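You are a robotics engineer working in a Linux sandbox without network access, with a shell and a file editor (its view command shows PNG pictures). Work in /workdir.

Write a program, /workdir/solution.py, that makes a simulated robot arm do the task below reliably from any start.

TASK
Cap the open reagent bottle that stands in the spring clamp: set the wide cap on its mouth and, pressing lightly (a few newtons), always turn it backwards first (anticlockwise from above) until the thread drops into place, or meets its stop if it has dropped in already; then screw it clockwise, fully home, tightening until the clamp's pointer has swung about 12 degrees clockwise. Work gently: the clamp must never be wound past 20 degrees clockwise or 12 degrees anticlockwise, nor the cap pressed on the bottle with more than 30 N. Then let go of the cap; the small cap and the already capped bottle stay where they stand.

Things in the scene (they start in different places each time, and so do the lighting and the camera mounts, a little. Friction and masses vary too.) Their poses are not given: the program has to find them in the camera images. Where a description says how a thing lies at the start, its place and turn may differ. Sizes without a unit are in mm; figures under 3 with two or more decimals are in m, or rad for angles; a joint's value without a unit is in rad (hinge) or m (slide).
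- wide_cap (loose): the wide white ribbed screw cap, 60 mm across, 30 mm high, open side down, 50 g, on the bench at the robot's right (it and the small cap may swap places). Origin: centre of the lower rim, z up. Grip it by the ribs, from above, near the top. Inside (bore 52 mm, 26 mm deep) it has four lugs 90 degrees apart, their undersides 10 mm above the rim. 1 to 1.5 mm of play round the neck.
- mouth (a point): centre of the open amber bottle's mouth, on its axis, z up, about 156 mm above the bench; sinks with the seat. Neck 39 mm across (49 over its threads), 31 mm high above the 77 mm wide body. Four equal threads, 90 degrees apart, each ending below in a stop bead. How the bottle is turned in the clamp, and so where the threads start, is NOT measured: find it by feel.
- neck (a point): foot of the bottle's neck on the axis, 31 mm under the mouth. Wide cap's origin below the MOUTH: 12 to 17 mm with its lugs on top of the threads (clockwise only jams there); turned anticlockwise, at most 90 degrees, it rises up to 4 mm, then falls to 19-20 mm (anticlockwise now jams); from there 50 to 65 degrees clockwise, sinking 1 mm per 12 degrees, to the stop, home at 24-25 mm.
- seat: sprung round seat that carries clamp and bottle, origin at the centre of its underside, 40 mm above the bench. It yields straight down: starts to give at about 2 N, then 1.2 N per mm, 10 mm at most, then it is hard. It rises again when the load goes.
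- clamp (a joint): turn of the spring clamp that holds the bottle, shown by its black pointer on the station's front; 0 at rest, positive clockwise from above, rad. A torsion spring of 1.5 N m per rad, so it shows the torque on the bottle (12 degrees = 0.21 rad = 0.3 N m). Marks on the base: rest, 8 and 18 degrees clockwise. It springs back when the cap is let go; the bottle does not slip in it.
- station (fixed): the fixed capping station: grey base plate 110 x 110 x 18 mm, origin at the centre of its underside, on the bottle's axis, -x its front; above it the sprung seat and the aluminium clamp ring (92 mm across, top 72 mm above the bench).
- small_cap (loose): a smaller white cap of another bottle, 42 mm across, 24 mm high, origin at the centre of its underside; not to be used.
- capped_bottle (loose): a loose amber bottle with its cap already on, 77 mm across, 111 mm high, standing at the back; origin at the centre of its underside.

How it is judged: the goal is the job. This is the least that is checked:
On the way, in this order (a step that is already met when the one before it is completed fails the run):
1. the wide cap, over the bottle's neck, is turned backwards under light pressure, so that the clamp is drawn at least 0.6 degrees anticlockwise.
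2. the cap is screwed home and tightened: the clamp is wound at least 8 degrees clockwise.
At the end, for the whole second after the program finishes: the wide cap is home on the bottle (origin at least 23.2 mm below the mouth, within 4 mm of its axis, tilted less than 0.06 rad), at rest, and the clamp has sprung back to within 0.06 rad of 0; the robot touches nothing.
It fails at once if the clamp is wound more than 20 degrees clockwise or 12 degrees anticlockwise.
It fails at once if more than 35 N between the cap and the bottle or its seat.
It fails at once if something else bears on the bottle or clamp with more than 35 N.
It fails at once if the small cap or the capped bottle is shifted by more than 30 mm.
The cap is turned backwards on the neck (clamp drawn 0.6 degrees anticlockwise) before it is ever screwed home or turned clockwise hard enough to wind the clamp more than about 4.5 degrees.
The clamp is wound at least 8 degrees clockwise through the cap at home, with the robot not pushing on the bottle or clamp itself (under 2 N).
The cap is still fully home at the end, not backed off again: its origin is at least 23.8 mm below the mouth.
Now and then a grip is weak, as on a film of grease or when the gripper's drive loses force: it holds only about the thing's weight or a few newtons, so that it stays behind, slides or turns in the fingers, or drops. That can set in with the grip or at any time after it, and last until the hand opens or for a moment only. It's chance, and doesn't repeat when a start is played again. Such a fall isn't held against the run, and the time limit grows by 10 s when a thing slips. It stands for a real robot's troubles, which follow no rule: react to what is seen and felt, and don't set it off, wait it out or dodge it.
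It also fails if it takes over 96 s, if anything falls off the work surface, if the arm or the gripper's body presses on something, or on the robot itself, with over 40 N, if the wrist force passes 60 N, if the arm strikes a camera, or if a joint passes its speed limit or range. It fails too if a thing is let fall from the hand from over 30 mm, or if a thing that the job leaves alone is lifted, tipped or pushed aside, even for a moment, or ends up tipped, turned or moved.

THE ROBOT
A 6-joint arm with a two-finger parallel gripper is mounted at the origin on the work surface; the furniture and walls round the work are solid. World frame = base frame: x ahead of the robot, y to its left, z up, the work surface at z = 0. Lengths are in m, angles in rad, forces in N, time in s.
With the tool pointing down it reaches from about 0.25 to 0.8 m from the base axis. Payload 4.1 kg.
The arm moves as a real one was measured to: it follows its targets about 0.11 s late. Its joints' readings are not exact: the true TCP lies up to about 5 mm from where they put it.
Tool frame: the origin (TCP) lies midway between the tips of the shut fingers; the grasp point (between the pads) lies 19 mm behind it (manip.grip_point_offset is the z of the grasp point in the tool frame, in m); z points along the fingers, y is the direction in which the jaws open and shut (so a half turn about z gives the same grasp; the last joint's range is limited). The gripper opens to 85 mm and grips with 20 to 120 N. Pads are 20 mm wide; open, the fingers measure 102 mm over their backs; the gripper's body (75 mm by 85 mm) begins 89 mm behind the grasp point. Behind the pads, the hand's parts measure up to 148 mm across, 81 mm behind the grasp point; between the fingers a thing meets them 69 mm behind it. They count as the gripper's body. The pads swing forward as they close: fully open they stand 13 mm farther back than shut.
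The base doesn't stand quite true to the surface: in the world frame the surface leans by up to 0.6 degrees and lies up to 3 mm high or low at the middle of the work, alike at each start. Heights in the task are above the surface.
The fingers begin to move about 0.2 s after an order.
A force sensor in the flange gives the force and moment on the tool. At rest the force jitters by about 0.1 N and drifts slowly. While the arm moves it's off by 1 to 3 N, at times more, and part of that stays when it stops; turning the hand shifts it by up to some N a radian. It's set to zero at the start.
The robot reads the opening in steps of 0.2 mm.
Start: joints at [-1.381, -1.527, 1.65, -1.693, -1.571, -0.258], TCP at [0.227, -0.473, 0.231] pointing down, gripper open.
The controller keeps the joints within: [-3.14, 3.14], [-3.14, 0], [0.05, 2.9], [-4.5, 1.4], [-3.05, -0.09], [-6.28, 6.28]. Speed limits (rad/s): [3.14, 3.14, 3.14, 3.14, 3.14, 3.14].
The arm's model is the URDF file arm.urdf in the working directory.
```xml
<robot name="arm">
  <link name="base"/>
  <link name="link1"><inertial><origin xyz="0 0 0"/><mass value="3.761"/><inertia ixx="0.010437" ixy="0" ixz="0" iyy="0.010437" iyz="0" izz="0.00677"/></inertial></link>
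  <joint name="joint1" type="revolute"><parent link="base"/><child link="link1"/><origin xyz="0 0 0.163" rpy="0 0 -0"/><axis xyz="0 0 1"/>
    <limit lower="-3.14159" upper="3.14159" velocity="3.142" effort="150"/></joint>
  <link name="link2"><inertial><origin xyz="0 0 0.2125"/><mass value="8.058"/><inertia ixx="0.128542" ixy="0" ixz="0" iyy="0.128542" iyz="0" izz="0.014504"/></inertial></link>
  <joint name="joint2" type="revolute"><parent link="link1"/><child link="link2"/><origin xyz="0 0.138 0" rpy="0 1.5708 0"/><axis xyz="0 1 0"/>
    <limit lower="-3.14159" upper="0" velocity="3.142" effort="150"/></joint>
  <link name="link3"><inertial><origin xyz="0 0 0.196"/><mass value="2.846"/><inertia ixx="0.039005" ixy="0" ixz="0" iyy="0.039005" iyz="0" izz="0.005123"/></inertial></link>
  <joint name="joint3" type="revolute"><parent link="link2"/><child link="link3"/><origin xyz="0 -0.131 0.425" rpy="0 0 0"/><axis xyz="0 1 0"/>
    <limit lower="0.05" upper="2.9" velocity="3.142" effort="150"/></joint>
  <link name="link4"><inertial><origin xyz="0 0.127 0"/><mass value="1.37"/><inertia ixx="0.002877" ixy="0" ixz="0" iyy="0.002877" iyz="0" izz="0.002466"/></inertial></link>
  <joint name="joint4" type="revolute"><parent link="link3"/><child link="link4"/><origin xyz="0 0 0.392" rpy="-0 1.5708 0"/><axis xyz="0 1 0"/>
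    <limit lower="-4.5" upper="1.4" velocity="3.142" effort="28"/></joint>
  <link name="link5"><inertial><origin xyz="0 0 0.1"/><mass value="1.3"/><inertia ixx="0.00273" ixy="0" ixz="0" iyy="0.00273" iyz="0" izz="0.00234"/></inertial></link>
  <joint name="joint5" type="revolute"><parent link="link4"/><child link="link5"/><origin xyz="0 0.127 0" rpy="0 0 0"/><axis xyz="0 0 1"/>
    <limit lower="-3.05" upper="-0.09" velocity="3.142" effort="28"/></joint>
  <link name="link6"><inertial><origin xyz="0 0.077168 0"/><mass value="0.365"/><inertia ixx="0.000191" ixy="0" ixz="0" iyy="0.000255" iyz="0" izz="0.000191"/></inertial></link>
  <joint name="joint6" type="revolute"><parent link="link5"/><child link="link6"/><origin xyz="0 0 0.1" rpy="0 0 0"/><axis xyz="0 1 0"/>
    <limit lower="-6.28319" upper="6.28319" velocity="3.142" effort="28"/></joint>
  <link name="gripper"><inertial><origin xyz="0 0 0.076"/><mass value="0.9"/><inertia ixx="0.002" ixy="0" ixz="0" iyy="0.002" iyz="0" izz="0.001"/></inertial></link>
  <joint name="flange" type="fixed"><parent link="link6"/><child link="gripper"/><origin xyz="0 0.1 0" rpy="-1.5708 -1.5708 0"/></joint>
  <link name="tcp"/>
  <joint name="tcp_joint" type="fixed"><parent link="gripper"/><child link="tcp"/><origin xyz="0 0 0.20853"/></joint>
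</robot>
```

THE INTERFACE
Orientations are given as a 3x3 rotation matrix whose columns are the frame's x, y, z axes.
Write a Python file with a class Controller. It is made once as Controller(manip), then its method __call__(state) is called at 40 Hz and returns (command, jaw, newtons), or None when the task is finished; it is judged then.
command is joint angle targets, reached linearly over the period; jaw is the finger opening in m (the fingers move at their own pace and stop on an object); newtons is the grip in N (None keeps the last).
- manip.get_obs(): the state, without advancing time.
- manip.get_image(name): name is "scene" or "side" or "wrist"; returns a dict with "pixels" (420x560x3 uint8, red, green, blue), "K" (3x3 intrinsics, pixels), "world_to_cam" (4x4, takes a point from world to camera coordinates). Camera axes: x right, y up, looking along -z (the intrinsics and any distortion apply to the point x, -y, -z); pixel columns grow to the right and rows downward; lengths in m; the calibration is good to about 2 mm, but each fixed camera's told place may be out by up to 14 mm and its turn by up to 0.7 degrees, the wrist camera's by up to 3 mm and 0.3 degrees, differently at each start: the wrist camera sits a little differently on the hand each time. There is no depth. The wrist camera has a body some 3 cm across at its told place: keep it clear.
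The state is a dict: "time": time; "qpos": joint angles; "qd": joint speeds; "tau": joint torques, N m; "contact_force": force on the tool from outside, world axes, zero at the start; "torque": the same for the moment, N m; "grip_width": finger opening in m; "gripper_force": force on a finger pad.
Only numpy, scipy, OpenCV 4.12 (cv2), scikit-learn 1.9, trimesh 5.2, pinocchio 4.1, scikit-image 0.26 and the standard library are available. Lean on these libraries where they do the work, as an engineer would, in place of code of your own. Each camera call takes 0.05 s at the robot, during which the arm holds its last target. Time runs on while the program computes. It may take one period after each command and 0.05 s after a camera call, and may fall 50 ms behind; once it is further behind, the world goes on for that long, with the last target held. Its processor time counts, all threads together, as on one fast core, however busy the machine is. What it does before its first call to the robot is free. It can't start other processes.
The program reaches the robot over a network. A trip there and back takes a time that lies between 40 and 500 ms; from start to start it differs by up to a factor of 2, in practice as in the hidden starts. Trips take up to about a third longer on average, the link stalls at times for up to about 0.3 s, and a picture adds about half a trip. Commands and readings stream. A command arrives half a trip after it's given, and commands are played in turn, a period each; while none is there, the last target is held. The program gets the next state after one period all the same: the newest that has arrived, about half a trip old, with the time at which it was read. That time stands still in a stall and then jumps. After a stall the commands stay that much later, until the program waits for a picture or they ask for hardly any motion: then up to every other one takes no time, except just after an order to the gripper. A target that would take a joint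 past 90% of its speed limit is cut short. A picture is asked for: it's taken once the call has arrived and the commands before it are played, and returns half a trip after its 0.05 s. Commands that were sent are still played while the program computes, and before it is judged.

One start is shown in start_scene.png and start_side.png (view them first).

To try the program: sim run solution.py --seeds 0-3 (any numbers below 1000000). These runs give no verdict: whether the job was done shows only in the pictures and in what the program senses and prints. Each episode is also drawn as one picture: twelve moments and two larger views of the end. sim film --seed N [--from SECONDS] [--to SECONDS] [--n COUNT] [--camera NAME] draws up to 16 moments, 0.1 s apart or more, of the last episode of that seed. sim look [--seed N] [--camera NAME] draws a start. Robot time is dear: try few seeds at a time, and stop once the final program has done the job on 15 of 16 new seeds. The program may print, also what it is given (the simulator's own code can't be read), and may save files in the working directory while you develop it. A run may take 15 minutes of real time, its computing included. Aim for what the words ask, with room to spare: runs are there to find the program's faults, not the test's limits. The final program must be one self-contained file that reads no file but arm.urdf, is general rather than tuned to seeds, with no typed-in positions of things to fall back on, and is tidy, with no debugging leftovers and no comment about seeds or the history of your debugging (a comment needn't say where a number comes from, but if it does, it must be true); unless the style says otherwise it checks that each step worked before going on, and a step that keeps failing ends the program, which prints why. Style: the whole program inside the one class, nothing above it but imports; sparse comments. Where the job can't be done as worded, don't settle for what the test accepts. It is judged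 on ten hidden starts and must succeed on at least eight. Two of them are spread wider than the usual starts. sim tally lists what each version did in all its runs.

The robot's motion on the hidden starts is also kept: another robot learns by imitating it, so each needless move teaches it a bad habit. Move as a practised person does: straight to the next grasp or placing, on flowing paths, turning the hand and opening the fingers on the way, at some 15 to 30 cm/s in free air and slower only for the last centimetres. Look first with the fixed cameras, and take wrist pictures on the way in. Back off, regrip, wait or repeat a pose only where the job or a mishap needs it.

View /workdir/start_scene.png

View /workdir/start_side.png

```bash
cd /workdir; ls -la; sim --help; sim run --help; sim look --help; sim film --help; nproc; python -V
```

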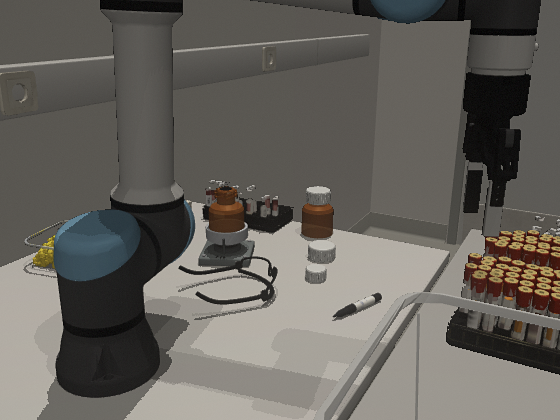

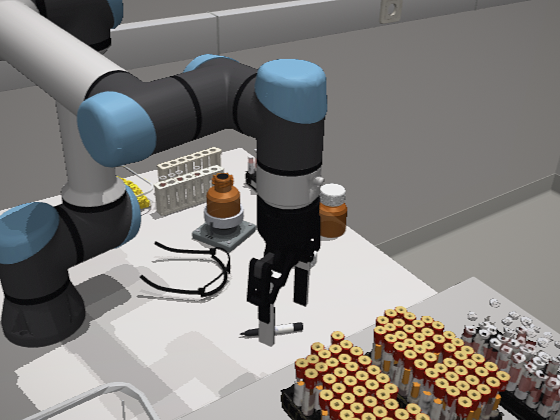

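```text
total 600
drwxr-xr-x  3 agent agent   4096 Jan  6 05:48 .
drwxr-xr-x 23 root  root    4096 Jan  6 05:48 ..
-rw-r--r--  1 agent agent   2854 Jan  1  1970 arm.urdf
drwxr-xr-x  2 agent agent   4096 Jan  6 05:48 pics
-rw-r--r--  1 agent agent 297669 Jan  1  1970 start_scene.png
-rw-r--r--  1 agent agent 298066 Jan  1  1970 start_side.png
usage: sim [-h] {run,look,film,tally} ...

positional arguments:
  {run,look,film,tally}

options:
  -h, --help            show this help message and exit
usage: sim run [-h] [--seeds SEEDS] [--film] program

positional arguments:
  program

options:
  -h, --help     show this help message and exit
  --seeds SEEDS
  --film
usage: sim look [-h] [--seed SEED] [--camera CAMERA]

options:
  -h, --help       show this help message and exit
  --seed SEED
  --camera CAMERA
usage: sim film [-h] [--seed SEED] [--from START] [--to STOP] [--n N]
                [--camera CAMERA]

options:
  -h, --help       show this help message and exit
  --seed SEED
  --from START
  --to STOP
  --n N
  --camera CAMERA
4
Python 3.13.15
```

```bash
cd /workdir; for s in 0 1 2; do sim look --seed $s; done; sim look --seed 0 --camera wrist; ls pics; sim tally
```

```text
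picture: /workdir/pics/look_1.png
picture: /workdir/pics/look_2.png
picture: /workdir/pics/look_3.png
picture: /workdir/pics/look_4.png
look_1.png
look_2.png
look_3.png
look_4.png
no runs yet
```

View /workdir/pics/look_1.png

View /workdir/pics/look_2.png

View /workdir/pics/look_3.png

View /workdir/pics/look_4.png

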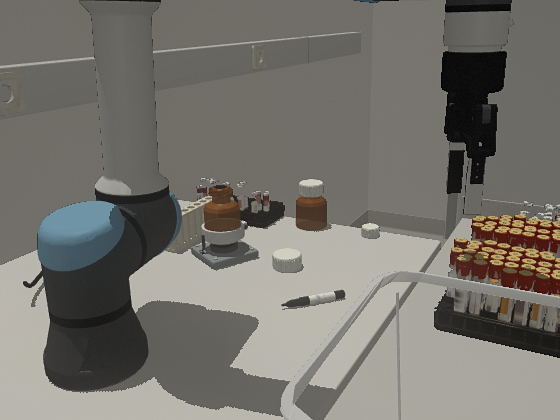

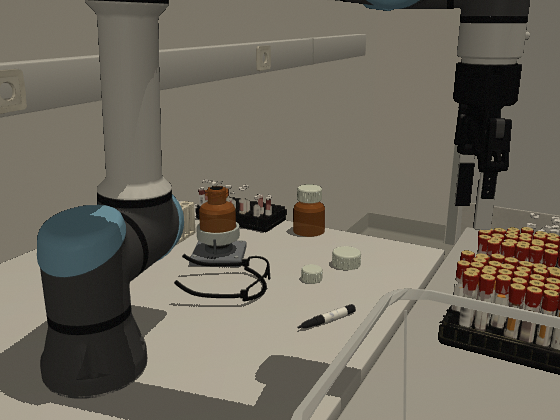

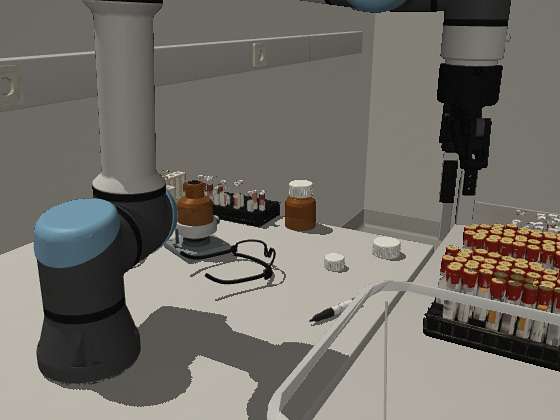

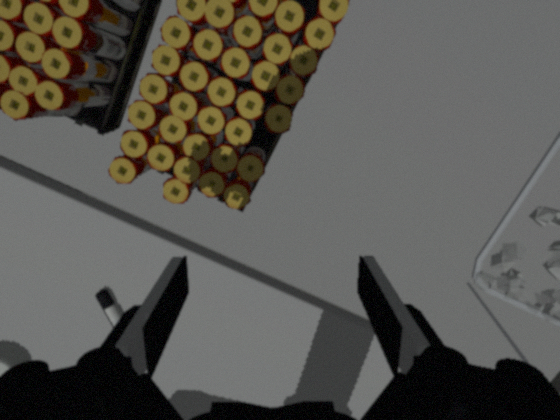

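```bash
cd /workdir; mkdir -p dev data; cat > dev/probe0.py <<'E'
import numpy as np, pickle, time, os
class Controller:
    def __init__(s, manip):
        s.m=manip; s.n=0
        print([a for a in dir(manip) if not a.startswith('_')], manip.grip_point_offset)
    def __call__(s, st):
        d={'st':st}
        for c in ('scene','side','wrist'):
            d[c]=s.m.get_image(c); print(c, s.m.get_obs()['time'], list(d[c].keys()))
        k=len([f for f in os.listdir('/workdir/data') if f.startswith('start')])
        pickle.dump(d,open(f'/workdir/data/start{k}_{int(time.time()*1000)%100000}.pkl','wb'))
        np.set_printoptions(precision=4,suppress=True)
        print(st)
        for c in ('scene','side','wrist'):
            print(c,d[c]['K'],np.linalg.inv(d[c]['world_to_cam']),{k:v for k,v in d[c].items() if k not in('K','pixels','world_to_cam')})
        return None
E
sim run dev/probe0.py --seeds 0-0; ls data
```

```text
seed 0: ran (1.7 s)
  peaks (forces smoothed over 0.04 s; joint_speed as a share of its limit): {'wrist_N': 0.02, 'joint_speed': 0.0}
  printed:
    ['PlanningError', 'get_image', 'get_obs', 'grip_point_offset'] -0.0188
    scene 0.1 ['pixels', 'K', 'world_to_cam']
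    side 0.2333 ['pixels', 'K', 'world_to_cam']
    wrist 0.3667 ['pixels', 'K', 'world_to_cam']
    {'time': 0.0, 'qpos': array([-1.3811, -1.5271,  1.6496, -1.6932, -1.5708, -0.2581]), 'qd': array([ 0.0013, -0.0006, -0.0026, -0.0009, -0.002 ,  0.    ]), 'tau': array([  0.0049, -25.0037, -22.9597,  -2.5335,  -0.0097,   0.0066]), 'contact_force': array([0., 0., 0.]), 'torque': array([-0.0001, -0.0011,  0.0007]), 'gripper_force': 0.0, 'grip_width': 0.08541}
    scene [[571.6649   0.     275.4547]
     [  0.     571.6649 206.5984]
     [  0.       0.       1.    ]] [[ 0.4742  0.2912 -0.8309 -0.5293]
     [-0.8799  0.1251 -0.4584 -0.6157]
     [-0.0295  0.9485  0.3155  0.4946]
     [ 0.      0.      0.      1.    ]] {}
    side [[604.2015   0.     277.9686]
     [  0.     604.2015 205.436 ]
     [  0.       0.       1.    ]] [[ 0.8189  0.3054 -0.486  -0.1599]
     [-0.5736  0.4069 -0.7109 -0.9819]
     [-0.0193  0.8609  0.5084  0.7739]
     [ 0.      0.      0.      1.    ]] {}
    wrist [[379.6074   0.     274.6416]
     [  0.     379.6074 207.2352]
     [  0.       0.       1.    ]] [[-0.9019  0.4152  0.1188  0.2604]
     [-0.4319 -0.8671 -0.2482 -0.5488]
     [-0.0001 -0.2752  0.9614  0.4199]
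     [ 0.      0.      0.      1.    ]] {}
1 run
start0_75669.pkl
```

```bash
cd /workdir; rm data/*; cat > dev/probe0.py <<'E'
import numpy as np, pickle, time, os, zlib
class Controller:
    def __init__(s, manip):
        s.m=manip; s.n=0
    def __call__(s, st):
        d={'st':st}
        for c in ('scene','side','wrist'):
            d[c]=s.m.get_image(c)
        k=zlib.crc32(d['scene']['K'].tobytes()+d['scene']['world_to_cam'].tobytes())%100000
        pickle.dump(d,open(f'/workdir/data/start_{k}.pkl','wb'))
        print(k, s.m.get_obs()['time'])
        return None
E
sim run dev/probe0.py --seeds 0-11 | grep -v peaks| grep -v printed; ls data pics
```

```text
seed 0: ran (1.7 s)
    93036 0.3667
seed 1: ran (1.67 s)
    131 0.35
seed 2: ran (1.86 s)
    25868 0.525
seed 3: ran (1.83 s)
    6201 0.4917
seed 4: ran (1.76 s)
    33516 0.425
seed 5: ran (2.03 s)
    40032 0.6833
seed 6: ran (1.73 s)
    13410 0.4083
seed 7: ran (1.68 s)
    6241 0.3583
seed 8: ran (1.75 s)
    59890 0.425
seed 9: ran (1.76 s)
    59932 0.4167
seed 10: ran (1.74 s)
    51944 0.4083
seed 11: ran (1.7 s)
    98606 0.3667
12 run
data:
start_131.pkl
start_13410.pkl
start_25868.pkl
start_33516.pkl
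start_40032.pkl
start_51944.pkl
start_59890.pkl
start_59932.pkl
start_6201.pkl
start_6241.pkl
start_93036.pkl
start_98606.pkl

pics:
look_1.png
look_2.png
look_3.png
look_4.png
```

```bash
cd /workdir; cat > dev/sheet.py <<'E'
import pickle,cv2,numpy as np
ids=[93036,131,25868,6201,33516,40032,13410,6241,59890,59932,51944,98606]
for cam,box in (('scene',(140,150,450,330)),('side',(130,120,440,300))):
    t=[]
    for i in ids:
        d=pickle.load(open(f'data/start_{i}.pkl','rb'))
        t.append(cv2.resize(d[cam]['pixels'][box[1]:box[3],box[0]:box[2],::-1],None,fx=2,fy=2,interpolation=cv2.INTER_CUBIC))
        print(cam,np.linalg.inv(d[cam]['world_to_cam'])[:3,3].round(3),d[cam]['K'][0].round(1),d['wrist']['K'][0].round(1))
    cv2.imwrite(f'pics/sheet_{cam}.png',np.vstack([np.hstack(t[i:i+3]) for i in range(0,12,3)]))
E
python dev/sheet.py
```

View /workdir/pics/sheet_scene.png

View /workdir/pics/sheet_side.png

```text
scene [-0.529 -0.616  0.495] [571.7   0.  275.5] [379.6   0.  274.6]
scene [-0.51  -0.595  0.49 ] [571.7   0.  275.5] [379.6   0.  274.6]
scene [-0.537 -0.61   0.495] [571.7   0.  275.5] [379.6   0.  274.6]
scene [-0.524 -0.596  0.5  ] [571.7   0.  275.5] [379.6   0.  274.6]
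scene [-0.519 -0.588  0.518] [571.7   0.  275.5] [379.6   0.  274.6]
scene [-0.519 -0.583  0.492] [571.7   0.  275.5] [379.6   0.  274.6]
scene [-0.51  -0.581  0.519] [571.7   0.  275.5] [379.6   0.  274.6]
scene [-0.545 -0.602  0.486] [571.7   0.  275.5] [379.6   0.  274.6]
scene [-0.54  -0.591  0.509] [571.7   0.  275.5] [379.6   0.  274.6]
scene [-0.538 -0.579  0.491] [571.7   0.  275.5] [379.6   0.  274.6]
scene [-0.543 -0.587  0.491] [571.7   0.  275.5] [379.6   0.  274.6]
scene [-0.544 -0.59   0.509] [571.7   0.  275.5] [379.6   0.  274.6]
side [-0.16  -0.982  0.774] [604.2   0.  278. ] [379.6   0.  274.6]
side [-0.142 -0.978  0.798] [604.2   0.  278. ] [379.6   0.  274.6]
side [-0.135 -0.978  0.795] [604.2   0.  278. ] [379.6   0.  274.6]
side [-0.161 -0.977  0.793] [604.2   0.  278. ] [379.6   0.  274.6]
side [-0.154 -0.979  0.799] [604.2   0.  278. ] [379.6   0.  274.6]
side [-0.136 -0.989  0.789] [604.2   0.  278. ] [379.6   0.  274.6]
side [-0.16  -0.979  0.804] [604.2   0.  278. ] [379.6   0.  274.6]
side [-0.16  -0.996  0.773] [604.2   0.  278. ] [379.6   0.  274.6]
side [-0.134 -0.978  0.797] [604.2   0.  278. ] [379.6   0.  274.6]
side [-0.143 -0.999  0.778] [604.2   0.  278. ] [379.6   0.  274.6]
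side [-0.146 -0.955  0.779] [604.2   0.  278. ] [379.6   0.  274.6]
side [-0.152 -0.985  0.788] [604.2   0.  278. ] [379.6   0.  274.6]
```

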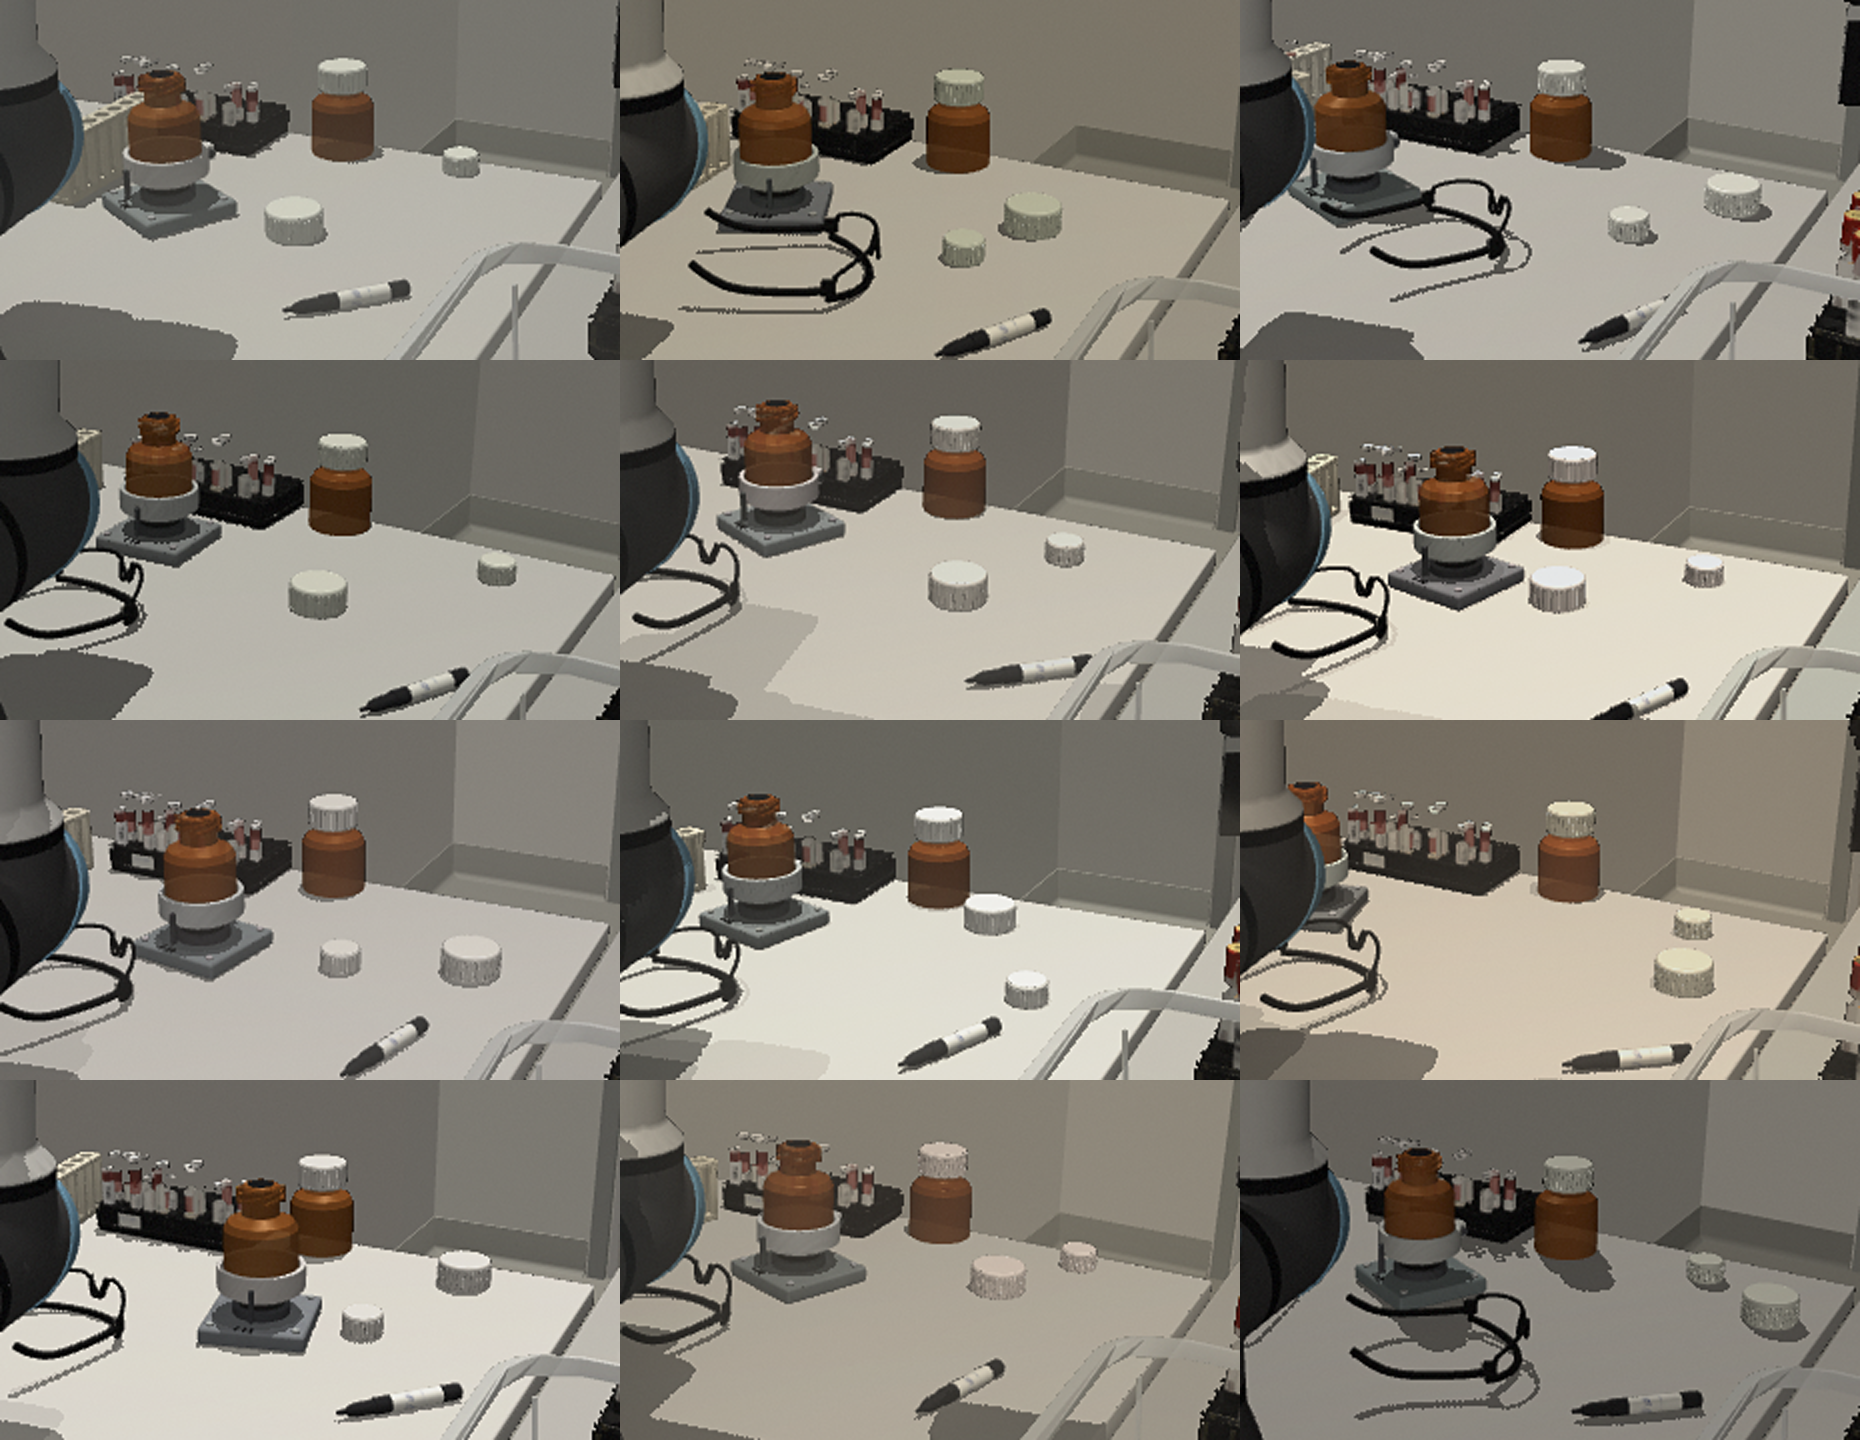

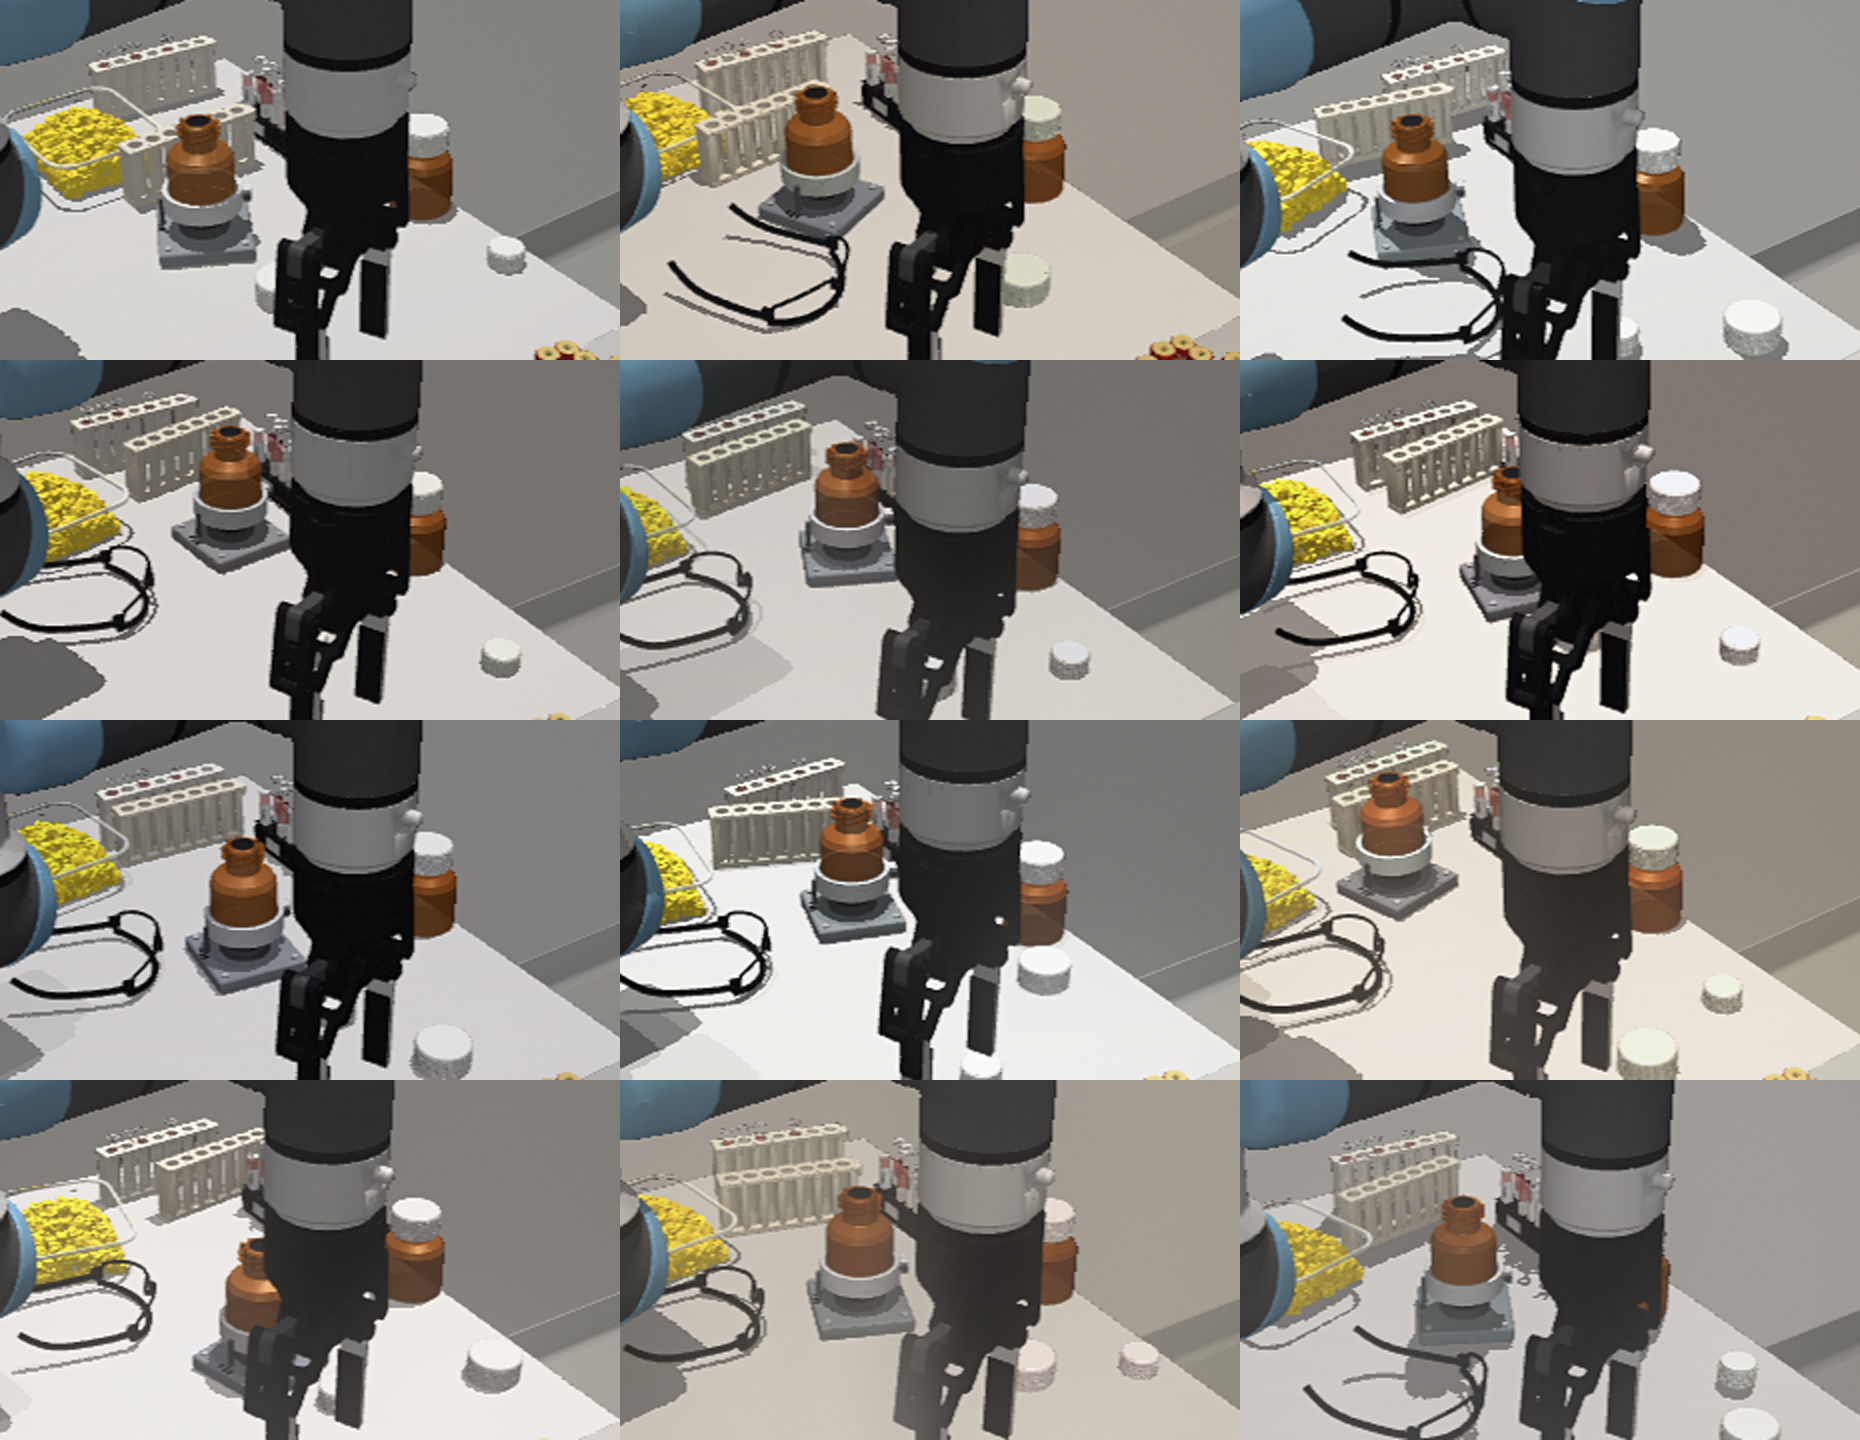

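```bash
cd /workdir; cat > dev/fixed.py <<'E'
import pickle,cv2,numpy as np,time
from scipy import ndimage
ids=[93036,131,25868,6201,33516,40032,13410,6241,59890,59932,51944,98606]
def project(v,P):
    T=v['world_to_cam'];K=v['K']
    c=P@T[:3,:3].T+T[:3,3]
    return np.stack([K[0,2]-K[0,0]*c[...,0]/c[...,2],K[1,2]+K[1,1]*c[...,1]/c[...,2]],-1)
def eye(v): return np.linalg.inv(v['world_to_cam'])[:3,3]
def sample(img,uv):
    uv=uv.astype(np.float32); sh=uv.shape[:-1]
    m=uv.reshape(-1,sh[-1],2)
    return cv2.remap(img,m,None,cv2.INTER_LINEAR,borderMode=cv2.BORDER_CONSTANT).reshape(sh+img.shape[2:])
def facing(v,xy,pts):
    d=eye(v)[:2]-xy; d/=np.linalg.norm(d,axis=-1,keepdims=True)
    x=xy[:,:1]+d[:,:1]*pts[:,0]-d[:,1:]*pts[:,1]
    y=xy[:,1:]+d[:,1:]*pts[:,0]+d[:,:1]*pts[:,1]
    return project(v,np.stack([x,y,np.broadcast_to(pts[:,2],x.shape)],-1))
def ring(r,z,a0,a1,n):
    a=np.radians(np.linspace(a0,a1,n)); return np.c_[r*np.cos(a),r*np.sin(a),np.full(n,z)]
def grid(step):
    g=np.mgrid[0.2:0.85:step,-0.5:0.4:step].reshape(2,-1).T
    r=np.linalg.norm(g,axis=1); return g[(r>.25)&(r<.85)]
def amber(v):
    h,s,val=cv2.split(cv2.cvtColor(v['pixels'],cv2.COLOR_RGB2HSV))
    return ((h>=6)&(h<=18)&(s>110)&(val>35)).astype(np.float32)
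def bottle_score(v,xy):
    m=cv2.GaussianBlur(amber(v),(0,0),1.0)
    mean=lambda p: sample(m,facing(v,xy,np.vstack(p))).mean(1)
    body=mean([ring(.0385,z,-70,70,5) for z in(.08,.095,.11)])
    neck=mean([ring(.02,z,-60,60,3) for z in(.132,.142,.152)])
    clamp=mean([ring(.046,.064,-50,50,5)])
    out=mean([ring(.046,.095,-90,90,2),ring(.046,.11,-90,90,2),ring(.033,.152,-90,90,2),ring(.028,.16,130,230,3)])
    return body+neck-clamp-out
def cap_maps(v):
    g=np.log(v['pixels'].astype(np.float32)+10)
    l=g.mean(2)
    dx=np.abs(cv2.Sobel(l,-1,1,0,ksize=1)); 
    rib=np.minimum(np.abs(cv2.Sobel(l,-1,2,0,ksize=1))/.12,1)
    edge=np.minimum(np.hypot(cv2.Sobel(g,-1,1,0),cv2.Sobel(g,-1,0,1)).max(2)/8/.03,1)
    dark=np.clip((cv2.medianBlur(cv2.cvtColor(v['pixels'],cv2.COLOR_RGB2GRAY),41).astype(np.float32)*.6-v['pixels'].min(2))/15,0,1)
    return np.dstack([rib,edge,dark]).astype(np.float32)
def cap_score(v,M,xy,r,h):
    mean=lambda p: sample(M,facing(v,xy,np.vstack(p))).mean(1)
    side=mean([ring(r,z*h,-70,70,7) for z in(.25,.5,.75)])
    top=mean([ring(.45*r,h,0,300,6)])
    line=mean([ring(r,h,90,270,7),ring(r,0,-90,90,7),ring(r,h/2,-90,90,2)])
    out=mean([ring(r+.012,h+.003,110,250,5),ring(r+.008,-.006,-70,70,5),ring(r+.007,h*.3,-90,90,2),ring(r+.007,h*.7,-90,90,2)])
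    return side[:,0]+line[:,1]-top[:,1]*.7-out[:,0]-2*side[:,2]-2*top[:,2]
def peaks(xy,s,n,sep):
    s=s.copy();o=[]
    for _ in range(n):
        i=s.argmax();o.append((xy[i],s[i]));s[np.linalg.norm(xy-xy[i],axis=1)<sep]=-9
    return o
if __name__=='__main__':
  np.set_printoptions(precision=3,suppress=True)
  for k,i in enumerate(ids):
    d=pickle.load(open(f'data/start_{i}.pkl','rb'));print('seed',k)
    for c in('scene','side'):
        t=time.process_time();v=d[c];G=grid(.005)
        print('  ',c,'bottle',*[f'{p} {s:.2f}' for p,s in peaks(G,bottle_score(v,G),2,.08)])
        M=cap_maps(v)
        for r,h in((.03,.03),(.021,.024)):
            print('      ',r,*[f'{p} {s:.2f}' for p,s in peaks(G,cap_score(v,M,G,r,h),4,.06)])
    print(time.process_time()-t)
E
python dev/fixed.py
```

```text
seed 0
   scene bottle [0.435 0.05 ] 1.85 [ 0.455 -0.15 ] 1.03
       0.03 [ 0.435 -0.105] 1.26 [ 0.74  -0.195] 0.75 [0.69  0.325] 0.73 [ 0.73  -0.335] 0.72
       0.021 [ 0.675 -0.2  ] 1.02 [0.635 0.315] 0.97 [ 0.445 -0.09 ] 0.87 [ 0.45 -0.48] 0.80
   side bottle [0.41 0.04] 1.78 [ 0.565 -0.165] 1.15
       0.03 [0.67 0.13] 0.79 [0.395 0.155] 0.79 [0.755 0.055] 0.78 [0.63  0.335] 0.76
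       0.021 [0.64 0.35] 0.86 [0.725 0.375] 0.83 [0.77 0.06] 0.83 [ 0.705 -0.45 ] 0.80
0.5556590719999999
seed 1
   scene bottle [0.43 0.07] 1.83 [ 0.45 -0.14] 1.29
       0.03 [0.685 0.335] 0.72 [0.51  0.215] 0.70 [ 0.52 -0.19] 0.67 [0.28  0.245] 0.66
       0.021 [ 0.425 -0.155] 0.91 [ 0.425 -0.48 ] 0.83 [ 0.775 -0.315] 0.73 [0.695 0.33 ] 0.71
   side bottle [0.425 0.05 ] 1.77 [ 0.575 -0.165] 1.06
       0.03 [0.755 0.055] 0.84 [0.73 0.39] 0.78 [0.58  0.345] 0.74 [0.37  0.105] 0.67
       0.021 [ 0.71  -0.465] 0.82 [0.765 0.055] 0.79 [0.595 0.355] 0.75 [0.74  0.385] 0.75
0.48955840399999984
seed 2
   scene bottle [0.405 0.11 ] 1.84 [ 0.44 -0.12] 1.29
       0.03 [ 0.595 -0.26 ] 1.41 [ 0.755 -0.18 ] 0.68 [ 0.75 -0.31] 0.66 [0.21 0.35] 0.64
       0.021 [ 0.47 -0.19] 1.33 [ 0.61  -0.265] 1.06 [0.82 0.21] 0.78 [ 0.41 -0.47] 0.72
   side bottle [0.43  0.125] 1.85 [ 0.6  -0.12] 1.16
       0.03 [ 0.62 -0.25] 1.11 [0.785 0.105] 1.11 [0.445 0.375] 0.79 [0.66 0.13] 0.73
       0.021 [ 0.63  -0.255] 0.98 [0.42  0.225] 0.97 [0.8  0.11] 0.94 [0.49 0.  ] 0.81
0.380245033
seed 3
   scene bottle [0.475 0.125] 1.75 [ 0.45 -0.12] 1.26
       0.03 [0.465 0.19 ] 0.74 [0.48  0.255] 0.70 [ 0.655 -0.21 ] 0.64 [0.315 0.265] 0.63
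       0.021 [ 0.42 -0.47] 0.75 [0.475 0.2  ] 0.72 [0.34  0.365] 0.70 [0.335 0.285] 0.68
   side bottle [0.5   0.115] 1.77 [ 0.585 -0.135] 0.85
       0.03 [0.7  0.37] 1.00 [0.51 0.32] 0.78 [0.675 0.095] 0.74 [0.44 0.38] 0.69
       0.021 [0.79  0.085] 1.03 [0.43 0.38] 0.93 [0.7   0.385] 0.82 [0.515 0.32 ] 0.78
0.3926660659999994
seed 4
   scene bottle [0.485 0.105] 1.80 [ 0.46 -0.13] 1.26
       0.03 [0.49 0.2 ] 0.83 [ 0.24 -0.3 ] 0.67 [ 0.775 -0.295] 0.67 [ 0.445 -0.145] 0.66
       0.021 [ 0.775 -0.34 ] 0.71 [0.8  0.19] 0.71 [0.58  0.285] 0.70 [0.28 0.38] 0.69
   side bottle [0.5 0.1] 1.79 [ 0.58  -0.155] 1.08
       0.03 [0.765 0.06 ] 1.10 [ 0.485 -0.125] 0.78 [0.73  0.375] 0.73 [0.48 0.32] 0.72
       0.021 [0.77 0.07] 0.95 [0.395 0.38 ] 0.92 [0.735 0.38 ] 0.90 [ 0.48  -0.135] 0.89
0.5545499640000005
seed 5
   scene bottle [0.475 0.03 ] 1.74 [ 0.445 -0.125] 1.22
       0.03 [0.23 0.23] 0.89 [0.385 0.375] 0.67 [ 0.47 -0.34] 0.67 [0.3   0.265] 0.66
       0.021 [0.24 0.24] 0.86 [0.825 0.19 ] 0.72 [0.6   0.305] 0.70 [0.35 0.28] 0.68
   side bottle [ 0.59  -0.115] 1.26 [0.49  0.045] 1.24
       0.03 [0.78  0.105] 1.15 [0.655 0.155] 0.68 [ 0.665 -0.42 ] 0.68 [0.535 0.045] 0.65
       0.021 [0.795 0.11 ] 1.03 [0.56 0.33] 0.72 [ 0.72 -0.44] 0.71 [0.66  0.345] 0.69
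0.4677479499999997
seed 6
   scene bottle [0.465 0.05 ] 1.87 [ 0.495 -0.1  ] 1.33
       0.03 [ 0.545 -0.23 ] 1.39 [0.73  0.385] 0.73 [ 0.825 -0.14 ] 0.64 [ 0.495 -0.1  ] 0.62
       0.021 [ 0.49 -0.11] 1.38 [ 0.55 -0.24] 0.89 [0.535 0.02 ] 0.78 [0.36  0.305] 0.68
   side bottle [0.46 0.04] 1.82 [ 0.605 -0.12 ] 1.11
       0.03 [0.795 0.1  ] 0.87 [0.66 0.34] 0.80 [0.69  0.395] 0.73 [0.485 0.375] 0.71
       0.021 [0.81 0.12] 0.83 [0.63 0.36] 0.77 [ 0.54  -0.245] 0.69 [ 0.49 -0.37] 0.66
0.49315292899999985
seed 7
   scene bottle [0.47 0.1 ] 1.70 [ 0.42 -0.15] 1.17
       0.03 [0.28  0.175] 0.73 [0.46 0.17] 0.69 [0.715 0.385] 0.68 [0.36 0.39] 0.67
       0.021 [0.715 0.39 ] 0.79 [0.81  0.185] 0.76 [0.375 0.305] 0.75 [0.28 0.17] 0.70
   side bottle [0.49 0.13] 1.80 [ 0.575 -0.13 ] 0.78
       0.03 [0.765 0.1  ] 1.06 [ 0.505 -0.06 ] 0.84 [0.49  0.305] 0.83 [0.65  0.035] 0.71
       0.021 [0.78  0.105] 0.93 [0.4   0.395] 0.93 [ 0.47  -0.375] 0.87 [0.65 0.02] 0.78
0.47862122199999924
seed 8
   scene bottle [ 0.475 -0.125] 1.31 [0.475 0.205] 1.04
       0.03 [ 0.75  -0.395] 0.84 [ 0.795 -0.17 ] 0.73 [ 0.43 -0.48] 0.68 [ 0.725 -0.095] 0.65
       0.021 [ 0.45 -0.48] 0.77 [ 0.69 -0.2 ] 0.73 [0.535 0.18 ] 0.72 [0.36  0.375] 0.69
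   side bottle [0.455 0.175] 1.75 [ 0.585 -0.165] 1.20
       0.03 [0.765 0.05 ] 1.23 [ 0.48  -0.135] 0.83 [0.7  0.37] 0.78 [0.65 0.31] 0.69
       0.021 [0.775 0.045] 1.01 [ 0.475 -0.135] 0.81 [0.635 0.29 ] 0.74 [0.4   0.245] 0.71
0.4073761539999996
seed 9
   scene bottle [ 0.45 -0.05] 1.68 [ 0.44 -0.13] 1.01
       0.03 [ 0.75  -0.295] 0.73 [ 0.48  -0.335] 0.63 [0.53 0.28] 0.62 [0.345 0.3  ] 0.59
       0.021 [ 0.45 -0.48] 0.77 [0.525 0.27 ] 0.76 [ 0.77 -0.34] 0.71 [ 0.515 -0.14 ] 0.62
   side bottle [ 0.57 -0.13] 1.15 [ 0.385 -0.075] 0.90
       0.03 [0.76  0.095] 1.05 [ 0.71  -0.455] 0.80 [ 0.475 -0.09 ] 0.80 [0.46 0.39] 0.74
       0.021 [0.77  0.095] 0.88 [0.535 0.31 ] 0.77 [ 0.48  -0.085] 0.76 [ 0.435 -0.125] 0.76
0.3761799070000009
seed 10
   scene bottle [0.495 0.075] 1.88 [ 0.48  -0.105] 1.31
       0.03 [ 0.58 -0.14] 1.57 [ 0.76  -0.305] 0.75 [ 0.725 -0.19 ] 0.73 [0.51  0.265] 0.65
       0.021 [ 0.7  -0.19] 1.35 [ 0.59  -0.145] 0.98 [ 0.48 -0.47] 0.78 [0.745 0.36 ] 0.73
   side bottle [0.465 0.08 ] 1.45 [ 0.59  -0.105] 0.85
       0.03 [0.23  0.385] 0.82 [0.645 0.395] 0.81 [ 0.34  -0.175] 0.76 [0.51  0.005] 0.75
       0.021 [ 0.66  -0.185] 1.38 [ 0.56 -0.13] 1.26 [0.795 0.12 ] 0.94 [0.565 0.15 ] 0.91
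0.4970860229999996
seed 11
   scene bottle [0.41  0.055] 1.77 [ 0.395 -0.13 ] 1.23
       0.03 [ 0.54  -0.295] 1.38 [0.82 0.08] 1.32 [ 0.625 -0.205] 0.87 [ 0.575 -0.345] 0.71
       0.021 [ 0.605 -0.2  ] 1.18 [ 0.555 -0.3  ] 1.02 [0.835 0.105] 0.94 [ 0.395 -0.485] 0.89
   side bottle [0.455 0.095] 1.80 [0.425 0.02 ] 0.74
       0.03 [0.565 0.145] 1.18 [ 0.58  -0.275] 1.13 [0.515 0.03 ] 0.98 [ 0.665 -0.175] 0.79
       0.021 [ 0.65 -0.18] 1.29 [0.57 0.14] 1.00 [ 0.59  -0.285] 0.94 [0.37  0.085] 0.80
0.4987716080000002
```

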